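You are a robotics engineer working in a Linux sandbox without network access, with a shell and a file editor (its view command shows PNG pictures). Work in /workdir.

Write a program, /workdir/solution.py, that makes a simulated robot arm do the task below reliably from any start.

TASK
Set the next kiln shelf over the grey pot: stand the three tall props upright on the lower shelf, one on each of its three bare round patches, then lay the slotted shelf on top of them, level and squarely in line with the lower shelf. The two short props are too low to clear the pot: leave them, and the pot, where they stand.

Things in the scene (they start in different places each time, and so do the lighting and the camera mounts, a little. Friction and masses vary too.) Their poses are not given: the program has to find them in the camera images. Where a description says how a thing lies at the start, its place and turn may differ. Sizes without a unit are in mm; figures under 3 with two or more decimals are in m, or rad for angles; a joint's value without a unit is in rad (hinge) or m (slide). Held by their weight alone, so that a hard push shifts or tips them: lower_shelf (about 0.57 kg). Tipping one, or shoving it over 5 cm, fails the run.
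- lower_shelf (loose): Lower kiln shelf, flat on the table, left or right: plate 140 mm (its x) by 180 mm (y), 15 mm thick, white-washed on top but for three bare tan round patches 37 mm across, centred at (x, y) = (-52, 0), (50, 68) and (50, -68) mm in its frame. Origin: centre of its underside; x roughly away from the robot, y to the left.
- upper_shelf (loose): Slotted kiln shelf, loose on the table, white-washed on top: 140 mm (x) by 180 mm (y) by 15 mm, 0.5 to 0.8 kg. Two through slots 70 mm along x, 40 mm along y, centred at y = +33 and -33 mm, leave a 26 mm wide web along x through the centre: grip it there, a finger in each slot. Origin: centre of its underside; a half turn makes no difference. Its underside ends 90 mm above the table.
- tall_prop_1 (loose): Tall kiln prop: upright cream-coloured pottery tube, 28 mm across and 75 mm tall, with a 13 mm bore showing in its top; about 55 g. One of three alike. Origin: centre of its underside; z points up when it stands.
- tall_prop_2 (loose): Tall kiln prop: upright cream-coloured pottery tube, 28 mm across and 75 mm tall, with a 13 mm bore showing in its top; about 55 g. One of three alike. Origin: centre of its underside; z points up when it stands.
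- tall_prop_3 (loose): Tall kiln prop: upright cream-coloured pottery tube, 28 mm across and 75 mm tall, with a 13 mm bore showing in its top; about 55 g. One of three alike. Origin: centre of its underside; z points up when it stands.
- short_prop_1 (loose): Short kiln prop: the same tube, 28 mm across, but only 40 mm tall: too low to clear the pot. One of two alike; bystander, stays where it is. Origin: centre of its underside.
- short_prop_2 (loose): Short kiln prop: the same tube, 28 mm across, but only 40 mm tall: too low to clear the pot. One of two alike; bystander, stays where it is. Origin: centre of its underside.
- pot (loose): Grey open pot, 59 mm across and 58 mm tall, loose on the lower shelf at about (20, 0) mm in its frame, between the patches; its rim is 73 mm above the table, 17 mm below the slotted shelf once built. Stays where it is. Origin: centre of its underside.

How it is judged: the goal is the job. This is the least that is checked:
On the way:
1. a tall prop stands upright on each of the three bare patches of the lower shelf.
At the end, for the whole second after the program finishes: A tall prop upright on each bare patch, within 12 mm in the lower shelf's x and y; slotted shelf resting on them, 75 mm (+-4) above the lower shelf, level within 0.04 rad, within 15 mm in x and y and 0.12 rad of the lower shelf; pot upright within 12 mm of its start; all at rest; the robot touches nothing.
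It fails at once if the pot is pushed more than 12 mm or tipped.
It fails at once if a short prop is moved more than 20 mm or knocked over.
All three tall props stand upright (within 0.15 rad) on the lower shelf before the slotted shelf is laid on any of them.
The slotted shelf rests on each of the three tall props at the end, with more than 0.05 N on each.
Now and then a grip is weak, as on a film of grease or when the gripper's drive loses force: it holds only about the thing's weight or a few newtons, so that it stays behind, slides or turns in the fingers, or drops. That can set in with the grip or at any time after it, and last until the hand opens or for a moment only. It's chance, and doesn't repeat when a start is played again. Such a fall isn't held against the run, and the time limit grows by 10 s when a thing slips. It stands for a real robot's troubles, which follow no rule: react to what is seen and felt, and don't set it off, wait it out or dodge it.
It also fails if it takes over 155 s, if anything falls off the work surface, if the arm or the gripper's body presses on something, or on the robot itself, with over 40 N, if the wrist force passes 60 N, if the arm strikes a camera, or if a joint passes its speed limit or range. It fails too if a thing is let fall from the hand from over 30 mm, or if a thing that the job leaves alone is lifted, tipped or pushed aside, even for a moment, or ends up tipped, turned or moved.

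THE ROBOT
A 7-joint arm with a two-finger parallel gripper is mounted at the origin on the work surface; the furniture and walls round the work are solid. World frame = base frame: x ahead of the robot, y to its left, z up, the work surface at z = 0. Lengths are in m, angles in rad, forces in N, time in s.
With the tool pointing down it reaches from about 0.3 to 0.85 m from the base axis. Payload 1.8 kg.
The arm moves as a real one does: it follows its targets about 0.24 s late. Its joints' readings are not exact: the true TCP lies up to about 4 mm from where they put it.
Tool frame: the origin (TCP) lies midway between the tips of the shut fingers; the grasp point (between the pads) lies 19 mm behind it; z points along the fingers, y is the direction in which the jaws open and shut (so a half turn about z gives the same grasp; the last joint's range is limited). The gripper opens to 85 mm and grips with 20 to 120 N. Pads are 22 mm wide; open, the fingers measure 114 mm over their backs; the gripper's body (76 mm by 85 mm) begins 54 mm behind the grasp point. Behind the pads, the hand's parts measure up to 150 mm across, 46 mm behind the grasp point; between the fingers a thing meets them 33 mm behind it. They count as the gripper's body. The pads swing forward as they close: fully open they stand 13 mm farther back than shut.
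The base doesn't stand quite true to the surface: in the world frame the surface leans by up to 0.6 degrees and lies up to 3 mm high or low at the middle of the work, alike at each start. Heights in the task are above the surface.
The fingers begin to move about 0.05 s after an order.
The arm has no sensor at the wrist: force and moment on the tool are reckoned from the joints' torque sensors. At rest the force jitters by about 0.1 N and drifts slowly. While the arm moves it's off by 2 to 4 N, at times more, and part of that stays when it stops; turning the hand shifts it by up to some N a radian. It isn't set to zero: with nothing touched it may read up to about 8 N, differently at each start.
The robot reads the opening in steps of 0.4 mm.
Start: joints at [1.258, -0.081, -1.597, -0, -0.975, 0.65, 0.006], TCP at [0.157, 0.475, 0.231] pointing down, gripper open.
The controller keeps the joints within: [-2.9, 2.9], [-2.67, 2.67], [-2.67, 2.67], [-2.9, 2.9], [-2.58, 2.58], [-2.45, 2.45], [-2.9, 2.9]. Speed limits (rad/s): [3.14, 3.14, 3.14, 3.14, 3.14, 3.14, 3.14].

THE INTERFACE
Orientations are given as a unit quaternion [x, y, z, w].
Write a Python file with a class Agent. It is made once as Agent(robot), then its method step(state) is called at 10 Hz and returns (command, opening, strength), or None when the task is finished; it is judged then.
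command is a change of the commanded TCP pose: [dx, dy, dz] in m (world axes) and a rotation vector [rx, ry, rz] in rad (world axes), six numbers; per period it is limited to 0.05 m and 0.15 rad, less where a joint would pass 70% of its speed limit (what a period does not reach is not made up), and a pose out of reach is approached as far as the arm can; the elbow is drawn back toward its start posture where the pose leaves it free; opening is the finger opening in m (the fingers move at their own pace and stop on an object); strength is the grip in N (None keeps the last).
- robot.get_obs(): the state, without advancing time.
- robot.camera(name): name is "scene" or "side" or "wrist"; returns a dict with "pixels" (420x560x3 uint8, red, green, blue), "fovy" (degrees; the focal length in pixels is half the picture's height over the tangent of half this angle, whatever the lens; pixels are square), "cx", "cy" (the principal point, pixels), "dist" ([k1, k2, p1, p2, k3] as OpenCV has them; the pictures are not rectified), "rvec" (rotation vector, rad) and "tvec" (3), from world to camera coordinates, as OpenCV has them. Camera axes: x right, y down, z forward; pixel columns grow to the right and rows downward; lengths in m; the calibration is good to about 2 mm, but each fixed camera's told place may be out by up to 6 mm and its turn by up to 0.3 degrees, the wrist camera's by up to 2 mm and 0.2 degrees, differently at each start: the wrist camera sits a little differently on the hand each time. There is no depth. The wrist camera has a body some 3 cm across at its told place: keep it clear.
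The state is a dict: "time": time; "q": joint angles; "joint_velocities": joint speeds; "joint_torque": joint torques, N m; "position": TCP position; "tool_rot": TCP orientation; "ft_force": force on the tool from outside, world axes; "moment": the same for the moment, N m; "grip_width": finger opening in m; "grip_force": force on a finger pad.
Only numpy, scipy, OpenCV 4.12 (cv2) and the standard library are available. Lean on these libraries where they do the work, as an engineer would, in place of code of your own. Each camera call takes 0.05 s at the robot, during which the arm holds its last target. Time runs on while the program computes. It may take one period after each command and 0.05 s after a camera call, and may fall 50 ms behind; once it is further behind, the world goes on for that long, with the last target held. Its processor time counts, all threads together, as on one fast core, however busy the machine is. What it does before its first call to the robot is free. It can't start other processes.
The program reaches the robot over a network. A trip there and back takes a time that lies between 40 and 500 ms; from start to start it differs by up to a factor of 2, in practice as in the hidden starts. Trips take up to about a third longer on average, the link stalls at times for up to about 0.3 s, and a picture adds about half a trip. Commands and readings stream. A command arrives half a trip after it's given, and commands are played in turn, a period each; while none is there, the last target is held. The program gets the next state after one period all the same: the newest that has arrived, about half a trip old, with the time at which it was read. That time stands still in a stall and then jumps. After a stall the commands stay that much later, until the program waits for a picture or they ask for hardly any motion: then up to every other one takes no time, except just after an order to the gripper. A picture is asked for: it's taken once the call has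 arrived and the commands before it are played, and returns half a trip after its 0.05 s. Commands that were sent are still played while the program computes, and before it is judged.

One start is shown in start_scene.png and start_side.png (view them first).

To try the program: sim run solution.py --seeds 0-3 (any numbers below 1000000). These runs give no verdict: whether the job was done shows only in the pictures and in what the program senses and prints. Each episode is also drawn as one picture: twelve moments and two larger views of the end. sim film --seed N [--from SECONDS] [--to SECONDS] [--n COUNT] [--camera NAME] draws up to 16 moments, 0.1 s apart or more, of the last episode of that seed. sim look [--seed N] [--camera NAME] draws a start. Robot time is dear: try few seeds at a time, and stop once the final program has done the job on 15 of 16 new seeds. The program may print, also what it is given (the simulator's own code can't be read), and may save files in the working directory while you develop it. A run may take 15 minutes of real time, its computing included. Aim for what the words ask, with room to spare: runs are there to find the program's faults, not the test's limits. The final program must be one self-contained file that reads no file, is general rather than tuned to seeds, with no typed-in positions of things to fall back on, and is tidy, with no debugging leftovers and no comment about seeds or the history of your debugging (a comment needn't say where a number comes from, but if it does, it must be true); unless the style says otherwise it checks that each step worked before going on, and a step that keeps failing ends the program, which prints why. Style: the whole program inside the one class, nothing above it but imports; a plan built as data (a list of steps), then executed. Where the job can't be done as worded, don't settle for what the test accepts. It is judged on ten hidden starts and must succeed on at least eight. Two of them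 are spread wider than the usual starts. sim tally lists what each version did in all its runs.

View /workdir/start_scene.png

View /workdir/start_side.png

```bash
cd /workdir; ls -la; sim --help; sim run --help; sim look --help; sim film --help; nproc; python3 -c "import cv2,scipy,numpy;print(cv2.__version__,scipy.__version__,numpy.__version__)"
```

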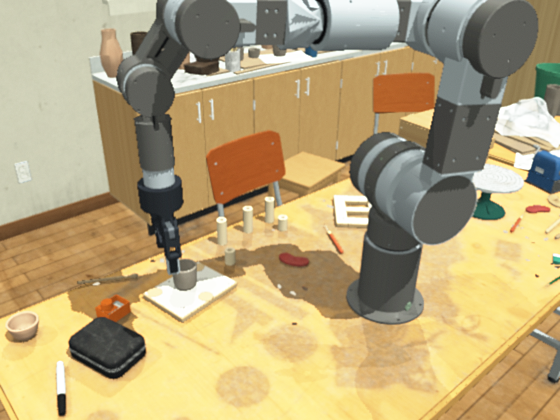

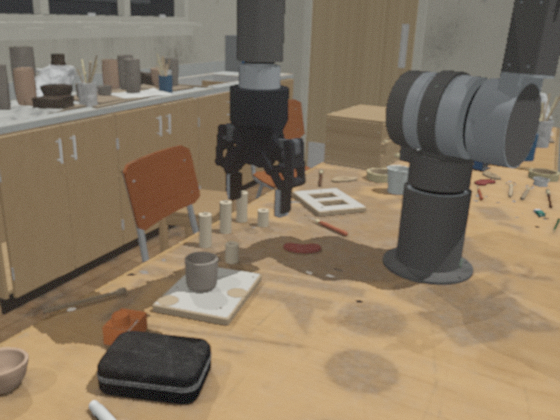

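```text
total 704
drwxr-xr-x  3 agent agent   4096 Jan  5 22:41 .
drwxr-xr-x 23 root  root    4096 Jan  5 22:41 ..
drwxr-xr-x  2 agent agent   4096 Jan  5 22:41 pics
-rw-r--r--  1 agent agent 331377 Jan  1  1970 start_scene.png
-rw-r--r--  1 agent agent 373065 Jan  1  1970 start_side.png
usage: sim [-h] {run,look,film,tally} ...

positional arguments:
  {run,look,film,tally}

options:
  -h, --help            show this help message and exit
usage: sim run [-h] [--seeds SEEDS] [--film] program

positional arguments:
  program

options:
  -h, --help     show this help message and exit
  --seeds SEEDS
  --film
usage: sim look [-h] [--seed SEED] [--camera CAMERA]

options:
  -h, --help       show this help message and exit
  --seed SEED
  --camera CAMERA
usage: sim film [-h] [--seed SEED] [--from START] [--to STOP] [--n N]
                [--camera CAMERA]

options:
  -h, --help       show this help message and exit
  --seed SEED
  --from START
  --to STOP
  --n N
  --camera CAMERA
4
4.12.0 1.16.1 2.3.5
```

```bash
cd /workdir; ls pics; sim tally; for s in 0 1 2 3 4 5; do sim look --seed $s; done; sim look --seed 0 --camera wrist; ls pics
```

```text
no runs yet
picture: /workdir/pics/look_1.png
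picture: /workdir/pics/look_2.png
picture: /workdir/pics/look_3.png
picture: /workdir/pics/look_4.png
picture: /workdir/pics/look_5.png
picture: /workdir/pics/look_6.png
picture: /workdir/pics/look_7.png
look_1.png
look_2.png
look_3.png
look_4.png
look_5.png
look_6.png
look_7.png
```

```bash
cd /workdir; python3 -c "
import cv2,numpy as np
I=[cv2.imread(f'pics/look_{i}.png') for i in range(1,8)]
print([i.shape for i in I])
cv2.imwrite('m.png',np.vstack([np.hstack(I[0:3]),np.hstack(I[3:6])]))"
```

View /workdir/m.png

View /workdir/pics/look_7.png

```text
[(420, 560, 3), (420, 560, 3), (420, 560, 3), (420, 560, 3), (420, 560, 3), (420, 560, 3), (420, 560, 3)]
```

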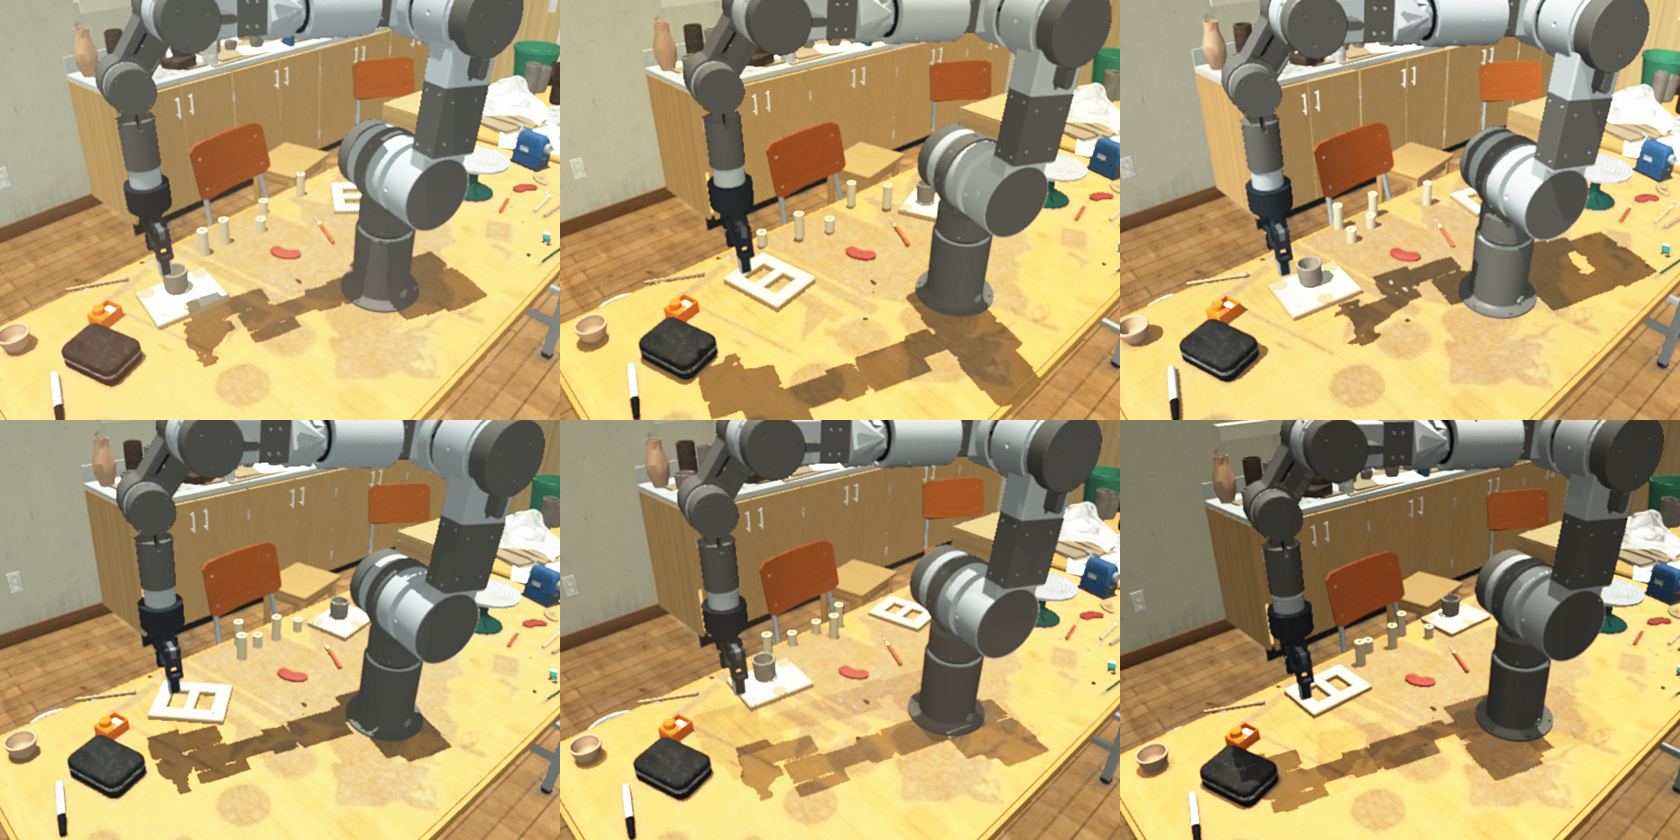

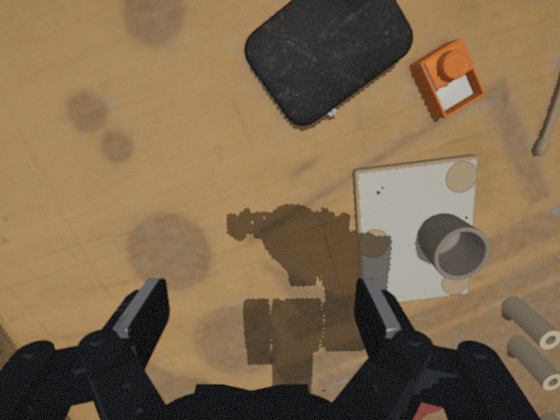

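```bash
cd /workdir; mkdir -p dev data; cat > dev/p0.py <<'E'
import numpy as np, cv2
from scipy.spatial.transform import Rotation as R
class Agent:
    def __init__(s, robot):
        s.r=robot; s.n=0
        np.set_printoptions(precision=4,suppress=True)
    def step(s,st):
        s.n+=1
        if s.n==1:
            print(st)
            Rt=R.from_quat(st['tool_rot']).as_matrix(); print(Rt)
            for n in ('scene','side','wrist'):
                c=s.r.camera(n); Rc=cv2.Rodrigues(np.array(c['rvec']))[0]; C=-Rc.T@np.array(c['tvec'])
                print(n,{k:v for k,v in c.items() if k!='pixels'},C,Rc.T, s.r.get_obs()['time'])
            print('in tool',Rt.T@(C-st['position']),Rt.T@Rc.T)
        print(st['time'])
        if s.n>5: return None
        return np.zeros(6),0.085,40
E
sim run dev/p0.py --seeds 0
```

```text
seed 0: ran (2.67 s)
  peaks (forces smoothed over 0.04 s; joint_speed as a share of its limit): {'wrist_N': 0.13, 'joint_speed': 0.0}
  printed:
    {'time': 0.0, 'q': array([ 1.2582, -0.0755, -1.5973,  0.0013, -0.9775,  0.6505,  0.0062]), 'joint_velocities': array([-0.001 , -0.0007, -0.0005,  0.0006, -0.0005,  0.0034,  0.0005]), 'joint_torque': array([  0.7891, -36.2079,  47.9273,  -0.9603,   1.2401,   1.0219,
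            -0.1667]), 'position': array([0.1557, 0.4735, 0.2282]), 'tool_rot': array([ 0.8104,  0.5859, -0.0037,  0.0019]), 'ft_force': array([ 2.4508,  2.6875, -4.3725]), 'moment': array([ 0.3375, -0.5965, -0.1794]), 'grip_force': 0.0, 'grip_width': 0.085555}
    [[ 0.3134  0.9496 -0.0038]
     [ 0.9496 -0.3134 -0.0073]
     [-0.0081 -0.0013 -1.    ]]
    scene {'fovy': 43.10844499871182, 'cx': 277.26909757019314, 'cy': 215.9908845582604, 'dist': array([-0.0434,  0.    ,  0.    ,  0.    ,  0.    ]), 'rvec': array([ 0.9299, -2.2466,  1.259 ]), 'tvec': array([0.2366, 0.1675, 1.2682])} [-0.5643  0.8562  0.8005] [[-0.6982 -0.3544  0.622 ]
     [-0.7155  0.3727 -0.5909]
     [-0.0224 -0.8576 -0.5138]] 0.2
    side {'fovy': 41.40611477524272, 'cx': 266.9690580731231, 'cy': 211.4732514705452, 'dist': array([-0.0111,  0.    ,  0.    ,  0.    ,  0.    ]), 'rvec': array([ 0.5373, -2.2922,  1.6262]), 'tvec': array([0.3257, 0.0972, 1.1766])} [-0.203   1.1077  0.4813] [[-0.8918 -0.1378  0.4308]
     [-0.4522  0.2975 -0.8409]
     [-0.0123 -0.9447 -0.3276]] 0.4667
    wrist {'fovy': 65.18910663921014, 'cx': 276.7284880328698, 'cy': 211.776955936477, 'dist': array([-0.0611,  0.    ,  0.    ,  0.    ,  0.    ]), 'rvec': array([-2.7761,  0.4446,  0.0766]), 'tvec': array([-0.0075,  0.4299,  0.5409])} [0.1899 0.5516 0.3704] [[ 0.9499 -0.2949 -0.1034]
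     [-0.3125 -0.8977 -0.3106]
     [-0.0012  0.3273 -0.9449]] 0.7167
    in tool [ 0.0837  0.0078 -0.1429] [[ 0.0009 -0.9475 -0.3196]
     [ 1.      0.0009  0.0004]
     [-0.0001 -0.3196  0.9475]]
    0.0
    0.825
    0.925
    1.0167
    1.125
    1.225
seed 0 drawn, picture: /workdir/pics/film_1_0.png
1 run
```

```bash
cd /workdir; cat > dev/p1.py <<'E'
import numpy as np, cv2, pickle, os
from scipy.spatial.transform import Rotation as R
class Agent:
    def __init__(s, robot):
        s.r=robot; s.g=None; s.out=[]
        np.set_printoptions(precision=4,suppress=True,linewidth=200)
    def down(s,yaw,tilt=0): return R.from_euler('z',yaw)*R.from_euler('y',-tilt)*R.from_euler('x',np.pi)
    def move(s,p,r):
        p=np.array(p); d=p-s.p; w=(r*s.R.inv()).as_rotvec()
        n=int(max(np.linalg.norm(d)/0.025,np.linalg.norm(w)/0.07,4))+1
        u=np.linspace(0,1,n+1); u=u*u*(3-2*u)
        for k in np.diff(u): yield np.r_[d*k,w*k]
        s.p=p; s.R=r
        t0=s.st['time']; L=[]
        for i in range(14):
            yield np.zeros(6)
            L.append(np.linalg.norm(s.st['position']-p)*1000)
        print(np.round(L,1), s.st['position']-p,(R.from_quat(s.st['tool_rot'])*r.inv()).as_rotvec(), s.st['q'], s.st['ft_force'])
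    def run(s):
        s.p=s.st['position'].copy(); s.R=R.from_quat(s.st['tool_rot'])
        key='%.4f'%s.st['ft_force'][0]
        for az,rad,z,tilt in [(0.62,0.53,0.28,0.15),(0.25,0.58,0.28,0.15),(0,0.58,0.28,0.15),(-0.25,0.58,0.28,0.15),(-0.62,0.53,0.28,0.15),(-0.62,0.5,0.17,0),(0,0.56,0.17,0)]:
            yield from s.move([rad*np.cos(az),rad*np.sin(az),z],s.down(az,tilt))
            c=s.r.camera('wrist'); st=s.r.get_obs()
            Rt=R.from_quat(st['tool_rot']).as_matrix();Rc=cv2.Rodrigues(np.array(c['rvec']))[0]; C=-Rc.T@np.array(c['tvec'])
            print('  in tool',Rt.T@(C-st['position']),R.from_matrix(Rt.T@Rc.T).as_rotvec())
            s.out.append((c,st))
        key='%.4f'%c['fovy']; print(key)
        pickle.dump(s.out,open(f'/workdir/data/s_{key}.pkl','wb'))
    def step(s,st):
        s.st=st
        if s.g is None: s.g=s.run()
        c=next(s.g,None)
        return None if c is None else (c,0.085,40)
E
sim run dev/p1.py --seeds 0-3; ls data
```

```text
seed 0: ran (19.27 s)
  peaks (forces smoothed over 0.04 s; joint_speed as a share of its limit): {'wrist_N': 1.68, 'joint_speed': 0.21}
  printed:
    [36.7 19.5  9.4  5.   3.4  3.2  3.2  3.3  3.4  3.4  3.5  3.5  3.5  3.5] [0.001  0.0013 0.0031] [ 0.0036 -0.0072 -0.0002] [ 0.6289 -0.1662 -1.5887 -0.0027 -0.957   0.6041  0.0088] [ 6.5157  2.507  -6.1758]
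      in tool [ 0.0837  0.0078 -0.1428] [-0.2556 -0.2552  1.5548]
    [52.9 27.7 13.5  7.3  5.4  4.6  4.3  4.1  3.9  3.8  3.7  3.7  3.6  3.6] [0.0009 0.0017 0.0031] [ 0.0017 -0.0078 -0.0001] [ 0.259  -0.0263 -1.4669 -0.0017 -0.899   0.644   0.009 ] [ 6.3616 -1.3349 -4.9468]
      in tool [ 0.0837  0.0076 -0.1428] [-0.2551 -0.2557  1.5547]
    [62.4 35.4 17.5  9.1  5.6  4.2  3.6  3.3  3.1  3.   2.9  2.9  3.3  3.5] [0.0011 0.0008 0.0032] [-0.0022 -0.0082 -0.0004] [ 0.0096 -0.0271 -1.4676 -0.0038 -0.8989  0.644   0.0097] [ 7.2639 -1.4498 -4.3237]
      in tool [ 0.0837  0.008  -0.1429] [-0.256  -0.2546  1.5549]
    [62.9 36.1 18.2  9.7  6.2  4.6  4.   3.6  3.3  3.1  3.   3.   3.1  3.6] [0.001  0.0014 0.0031] [-0.003  -0.0075 -0.0003] [-0.24   -0.0281 -1.4685 -0.0026 -0.8997  0.6434  0.0101] [ 6.9346 -5.7921 -3.3616]
      in tool [ 0.0837  0.0078 -0.1428] [-0.2557 -0.2553  1.5548]
    [52.5 29.7 16.5  8.9  6.   4.9  4.3  4.   3.9  3.7  3.7  3.6  3.6  3.6] [0.0011 0.0014 0.0031] [-0.0053 -0.006  -0.0002] [-0.6086 -0.1704 -1.5923 -0.0026 -0.9583  0.6034  0.0114] [ 6.8382 -6.5218 -4.7056]
      in tool [ 0.0837  0.0078 -0.1428] [-0.2556 -0.2552  1.5548]
    [61.5 34.4 16.7 10.   7.3  5.8  4.8  4.2  3.9  3.7  3.6  3.5  3.5  3.5] [0.001  0.0012 0.0031] [-0.0059 -0.0059 -0.0001] [-0.6095 -0.0622 -1.696  -0.0014 -0.936   0.5636  0.0107] [ 5.8078 -6.9097 -4.3339]
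      in tool [ 0.0837  0.0078 -0.1428] [-0.2556 -0.2552  1.5548]
    [39.7 20.3  9.3  4.   2.7  2.8  3.1  3.3  3.4  3.5  3.5  3.6  3.6  3.6] [0.001  0.0015 0.0031] [-0.0007 -0.008  -0.0001] [ 0.0088  0.1082 -1.5324 -0.0008 -0.8713  0.6216  0.009 ] [ 7.407  -3.2797 -6.3214]
      in tool [ 0.0837  0.0078 -0.1428] [-0.2556 -0.2552  1.5548]
    65.1891
seed 1: ran (19.08 s)
  peaks (forces smoothed over 0.04 s; joint_speed as a share of its limit): {'wrist_N': 1.69, 'joint_speed': 0.21}
  printed:
    [35.  17.4  8.4  4.6  3.3  3.2  3.2  3.3  3.4  3.4  3.5  3.5  3.5  3.5] [0.001  0.0013 0.0031] [ 0.0036 -0.0073 -0.0002] [ 0.6289 -0.1662 -1.5887 -0.0027 -0.957   0.6041  0.0088] [-4.1014 -4.3934 -2.2736]
      in tool [ 0.0837  0.0078 -0.1428] [-0.2556 -0.2552  1.5548]
    [46.3 24.7 12.7  7.   5.1  4.5  4.2  4.   3.8  3.8  3.7  3.7  3.6  3.6] [0.0009 0.0017 0.0031] [ 0.0017 -0.0079 -0.0001] [ 0.259  -0.0263 -1.4669 -0.0017 -0.899   0.644   0.009 ] [-6.259  -3.3007 -2.5366]
      in tool [ 0.0837  0.0077 -0.1428] [-0.2552 -0.2556  1.5548]
    [57.5 31.8 16.6  8.3  5.3  4.1  3.6  3.3  3.1  3.   3.   2.9  3.4  3.5] [0.0011 0.0009 0.0032] [-0.0021 -0.0081 -0.0004] [ 0.0096 -0.027  -1.4676 -0.0037 -0.8989  0.644   0.0097] [-5.0499 -2.3299 -1.4233]
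      in tool [ 0.0837  0.0078 -0.1429] [-0.2555 -0.2551  1.5548]
    [58.1 32.4 16.2  8.8  5.8  4.6  3.9  3.6  3.3  3.1  3.   3.   3.1  3.6] [0.001  0.0014 0.0031] [-0.0029 -0.0075 -0.0003] [-0.24   -0.0281 -1.4685 -0.0026 -0.8997  0.6434  0.0101] [-7.2308 -1.2705 -0.3564]
      in tool [ 0.0837  0.0078 -0.1427] [-0.2557 -0.2553  1.5548]
    [50.4 26.8 14.2  8.3  5.9  4.8  4.3  4.   3.9  3.7  3.7  3.6  3.6  3.6] [0.0011 0.0014 0.0031] [-0.0053 -0.0061 -0.0002] [-0.6086 -0.1705 -1.5923 -0.0026 -0.9583  0.6034  0.0114] [-6.4872 -1.8463 -1.9889]
      in tool [ 0.0837  0.0078 -0.1428] [-0.2556 -0.2552  1.5548]
    [56.6 30.6 14.9  9.2  7.1  5.6  4.7  4.2  3.8  3.7  3.6  3.5  3.5  3.5] [0.001  0.0012 0.0031] [-0.0058 -0.0059 -0.0001] [-0.6095 -0.0622 -1.696  -0.0014 -0.936   0.5636  0.0107] [-6.3832  0.2201 -1.4627]
      in tool [ 0.0837  0.0078 -0.1428] [-0.2556 -0.2552  1.5548]
    [34.5 18.1  8.7  3.6  2.7  2.9  3.1  3.3  3.4  3.5  3.5  3.6  3.6  3.6] [0.001  0.0015 0.0031] [-0.0007 -0.0081 -0.0001] [ 0.0088  0.1082 -1.5324 -0.0008 -0.8713  0.6216  0.009 ] [-6.774  -3.21   -0.5507]
      in tool [ 0.0837  0.0078 -0.1428] [-0.2556 -0.2552  1.5548]
    65.1891
seed 2: ran (19.08 s)
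  peaks (forces smoothed over 0.04 s; joint_speed as a share of its limit): {'wrist_N': 1.69, 'joint_speed': 0.21}
  printed:
    [35.  18.4  8.4  4.6  3.3  3.2  3.2  3.3  3.4  3.4  3.5  3.5  3.5  3.5] [0.001  0.0013 0.0031] [ 0.0036 -0.0073 -0.0002] [ 0.6289 -0.1662 -1.5887 -0.0027 -0.957   0.6041  0.0088] [-2.0597 -2.3042 -5.1808]
      in tool [ 0.0837  0.0078 -0.1428] [-0.2556 -0.2552  1.5548]
    [46.3 24.7 12.   6.7  5.1  4.5  4.2  4.   3.8  3.8  3.7  3.7  3.6  3.6] [0.0009 0.0017 0.0031] [ 0.0017 -0.0079 -0.0001] [ 0.259  -0.0263 -1.4669 -0.0018 -0.899   0.644   0.009 ] [ 0.7243 -1.1952 -2.0844]
      in tool [ 0.0837  0.0077 -0.1428] [-0.2552 -0.2556  1.5548]
    [57.5 31.8 15.6  8.3  5.5  4.1  3.6  3.3  3.1  3.   2.9  2.9  3.4  3.5] [0.0011 0.0009 0.0032] [-0.0021 -0.0081 -0.0004] [ 0.0096 -0.027  -1.4676 -0.0037 -0.8989  0.644   0.0097] [-3.0162 -1.394  -4.6909]
      in tool [ 0.0837  0.0078 -0.1429] [-0.2555 -0.2551  1.5548]
    [58.1 34.2 16.2  8.8  5.9  4.5  3.9  3.6  3.3  3.1  3.   3.   3.1  3.6] [0.001  0.0014 0.0031] [-0.003  -0.0076 -0.0003] [-0.24   -0.0281 -1.4685 -0.0026 -0.8997  0.6435  0.0101] [-1.7978 -2.6983 -4.3071]
      in tool [ 0.0837  0.0078 -0.1427] [-0.2557 -0.2553  1.5548]
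    [48.2 26.8 14.2  8.3  5.8  4.8  4.3  4.   3.9  3.7  3.7  3.6  3.6  3.6] [0.0011 0.0014 0.0031] [-0.0053 -0.0061 -0.0002] [-0.6085 -0.1705 -1.5923 -0.0026 -0.9583  0.6034  0.0114] [-2.7258 -2.0809 -3.3419]
      in tool [ 0.0837  0.0078 -0.1428] [-0.2556 -0.2552  1.5548]
    [56.6 32.5 14.9  9.2  7.1  5.6  4.7  4.2  3.8  3.7  3.6  3.5  3.5  3.5] [0.001  0.0012 0.0031] [-0.0058 -0.0059 -0.0001] [-0.6095 -0.0622 -1.696  -0.0014 -0.936   0.5636  0.0107] [-1.878  -1.872  -5.0487]
      in tool [ 0.0837  0.0078 -0.1428] [-0.2556 -0.2552  1.5548]
    [34.5 18.1  8.7  3.6  2.7  2.9  3.1  3.3  3.4  3.5  3.5  3.6  3.6  3.6] [0.001  0.0015 0.0031] [-0.0007 -0.0081 -0.0001] [ 0.0088  0.1082 -1.5324 -0.0008 -0.8713  0.6216  0.009 ] [-1.7697 -2.7122 -5.4292]
      in tool [ 0.0837  0.0078 -0.1428] [-0.2556 -0.2552  1.5548]
    65.1891
seed 3: ran (18.77 s)
  peaks (forces smoothed over 0.04 s; joint_speed as a share of its limit): {'wrist_N': 1.7, 'joint_speed': 0.21}
  printed:
    [27.2 13.6  6.7  4.1  3.2  3.2  3.2  3.4  3.4  3.4  3.5  3.5  3.5  3.5] [0.001  0.0013 0.0031] [ 0.0036 -0.0073 -0.0002] [ 0.6289 -0.1662 -1.5887 -0.0027 -0.957   0.6041  0.0088] [ 0.2314 -1.6672 -0.6491]
      in tool [ 0.0837  0.0078 -0.1428] [-0.2556 -0.2552  1.5548]
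    [38.2 19.4  9.7  5.9  4.9  4.4  4.1  4.   3.8  3.7  3.7  3.7  3.6  3.6] [0.0009 0.0017 0.0031] [ 0.0017 -0.0078 -0.0001] [ 0.259  -0.0263 -1.4669 -0.0017 -0.899   0.644   0.009 ] [-0.2002 -0.6006  1.3773]
      in tool [ 0.0837  0.0076 -0.1428] [-0.2551 -0.2557  1.5547]
    [48.  25.2 12.5  6.9  4.8  3.9  3.5  3.2  3.1  3.   2.9  3.   3.4  3.4] [0.001  0.0009 0.0031] [-0.0022 -0.008  -0.0004] [ 0.0096 -0.027  -1.4676 -0.0037 -0.899   0.644   0.0097] [ 0.7202 -0.7398  1.9256]
      in tool [ 0.0837  0.0079 -0.1429] [-0.2559 -0.2548  1.5549]
    [48.6 25.9 13.1  7.5  5.3  4.3  3.8  3.5  3.3  3.1  3.   3.   3.4  3.6] [0.0011 0.0014 0.0031] [-0.0028 -0.0076 -0.0003] [-0.24   -0.028  -1.4684 -0.0025 -0.8997  0.6435  0.0101] [ 1.3354  0.1084 -0.0142]
      in tool [ 0.0837  0.0078 -0.1428] [-0.2557 -0.2553  1.5548]
    [40.1 21.6 11.8  7.4  5.4  4.6  4.2  4.   3.8  3.7  3.6  3.5  3.5  3.5] [0.001  0.0013 0.0031] [-0.0057 -0.0058 -0.0002] [-0.6086 -0.1705 -1.5923 -0.0031 -0.9583  0.6034  0.0114] [ 0.8835 -2.0182 -0.971 ]
      in tool [ 0.0837  0.0078 -0.1428] [-0.2556 -0.2552  1.5548]
    [47.2 24.1 12.2  8.3  6.5  5.3  4.4  4.1  3.8  3.6  3.6  3.5  3.5  3.5] [0.001  0.0012 0.0031] [-0.0058 -0.0059 -0.0001] [-0.6094 -0.0622 -1.696  -0.0014 -0.936   0.5636  0.0108] [ 1.2949 -1.2035 -0.1979]
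      in tool [ 0.0837  0.0078 -0.1428] [-0.2556 -0.2552  1.5548]
    [28.3 15.1  6.1  3.   2.7  2.9  3.2  3.3  3.4  3.5  3.6  3.6  3.6  3.6] [0.001  0.0015 0.0031] [-0.0007 -0.0081 -0.0001] [ 0.0088  0.1082 -1.5324 -0.0008 -0.8713  0.6216  0.009 ] [ 0.1106 -2.1976  0.4954]
      in tool [ 0.0837  0.0078 -0.1428] [-0.2556 -0.2552  1.5548]
    65.1891
seed 0 drawn, picture: /workdir/pics/film_5_0.png
seed 1 drawn, picture: /workdir/pics/film_5_1.png
seed 2 drawn, picture: /workdir/pics/film_5_2.png
seed 3 drawn, picture: /workdir/pics/film_5_3.png
4 run
s_65.1891.pkl
```

```bash
cd /workdir; python3 -c "
import cv2,numpy as np,pickle
D=pickle.load(open('data/s_65.1891.pkl','rb'))
I=[c['pixels'][...,::-1] for c,s in D]; I+= [I[0]*0]*2
cv2.imwrite('m.png',np.vstack([np.hstack(I[0:3]),np.hstack(I[3:6]),np.hstack(I[6:9])]))"
```

View /workdir/m.png

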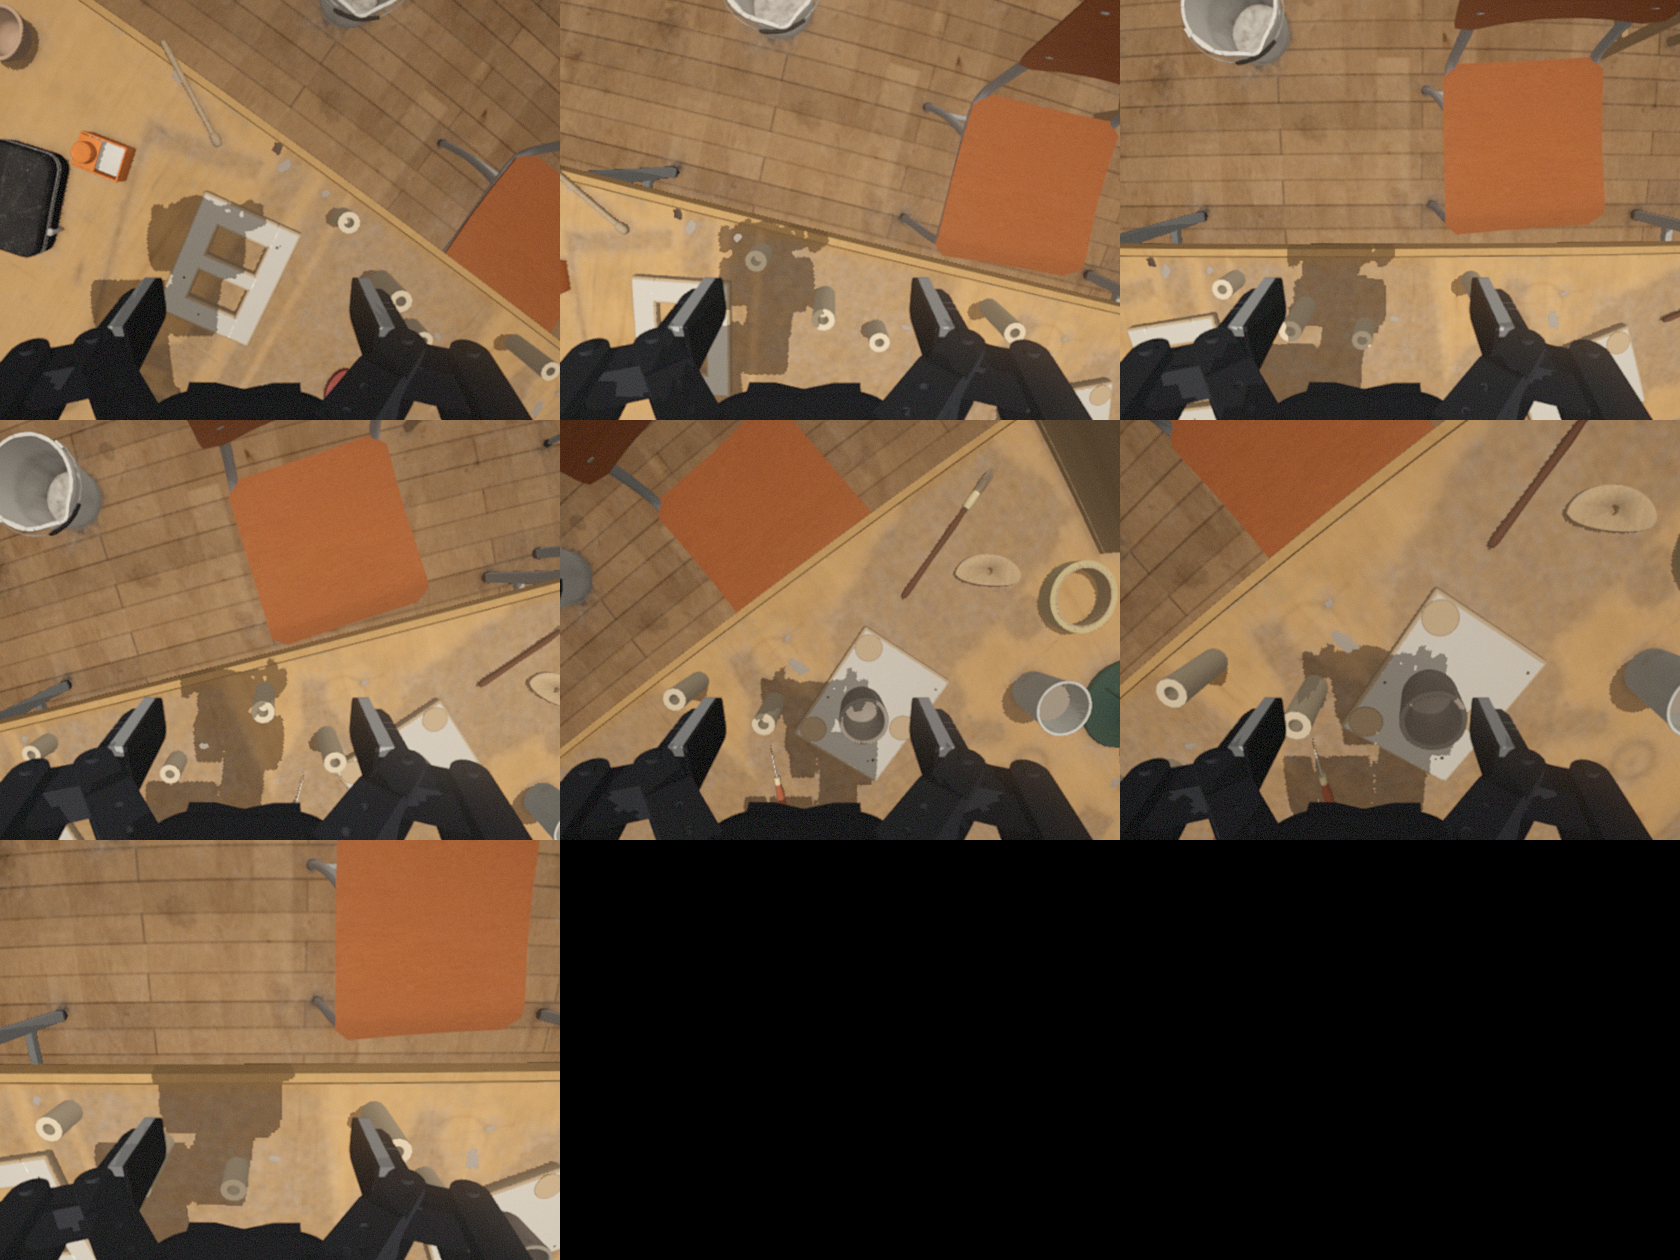

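```bash
cd /workdir; rm data/*; python3 - <<'E'
s=open('dev/p1.py').read()
a=s.index("        key='%.4f'%s.st"); b=s.index("    def step")
s=s[:a]+'''        key='%.4f'%abs(s.st['ft_force'][0])
        for x,y,z,az,tilt in [(0.36,0.26,0.28,0.3,0.15),(0.42,0.09,0.27,0.1,0.15),(0.42,-0.09,0.27,-0.1,0.15),(0.36,-0.26,0.28,-0.3,0.15),(0.36,-0.28,0.17,0,0.1),(0.44,0,0.17,0,0.1),(0.36,0.28,0.17,0,0.1)]:
            yield from s.move([x,y,z],s.down(az,tilt))
            c=s.r.camera('wrist'); st=s.r.get_obs()
            s.out.append((c,st))
        print(key)
        pickle.dump(s.out,open(f'/workdir/data/s_{key}.pkl','wb'))
'''+s[b:]
s=s.replace("range(14)","range(7)").replace("        print(np.round(L","        #")
open('dev/p2.py','w').write(s)
E
sim run dev/p2.py --seeds 0-5 | grep -v drawn; python3 -c "
import cv2,numpy as np,pickle,glob
rows=[]
for f in sorted(glob.glob('data/s_*')):
  D=pickle.load(open(f,'rb'))
  rows.append(np.hstack([c['pixels'][:340,:,::-1] for c,s in D[:4]]))
cv2.imwrite('m.png',np.vstack(rows))"
```

View /workdir/m.png

```text
seed 0: ran (14.77 s)
  peaks (forces smoothed over 0.04 s; joint_speed as a share of its limit): {'wrist_N': 1.64, 'joint_speed': 0.29}
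  printed:
    2.4508
seed 1: ran (14.61 s)
  peaks (forces smoothed over 0.04 s; joint_speed as a share of its limit): {'wrist_N': 1.63, 'joint_speed': 0.29}
  printed:
    0.1587
seed 2: ran (14.59 s)
  peaks (forces smoothed over 0.04 s; joint_speed as a share of its limit): {'wrist_N': 1.64, 'joint_speed': 0.29}
  printed:
    0.2013
seed 3: ran (14.29 s)
  peaks (forces smoothed over 0.04 s; joint_speed as a share of its limit): {'wrist_N': 1.64, 'joint_speed': 0.29}
  printed:
    1.7070
seed 4: ran (15.23 s)
  peaks (forces smoothed over 0.04 s; joint_speed as a share of its limit): {'wrist_N': 1.63, 'joint_speed': 0.29}
  printed:
    5.3334
seed 5: ran (14.33 s)
  peaks (forces smoothed over 0.04 s; joint_speed as a share of its limit): {'wrist_N': 1.63, 'joint_speed': 0.29}
  printed:
    0.2265
6 run
```

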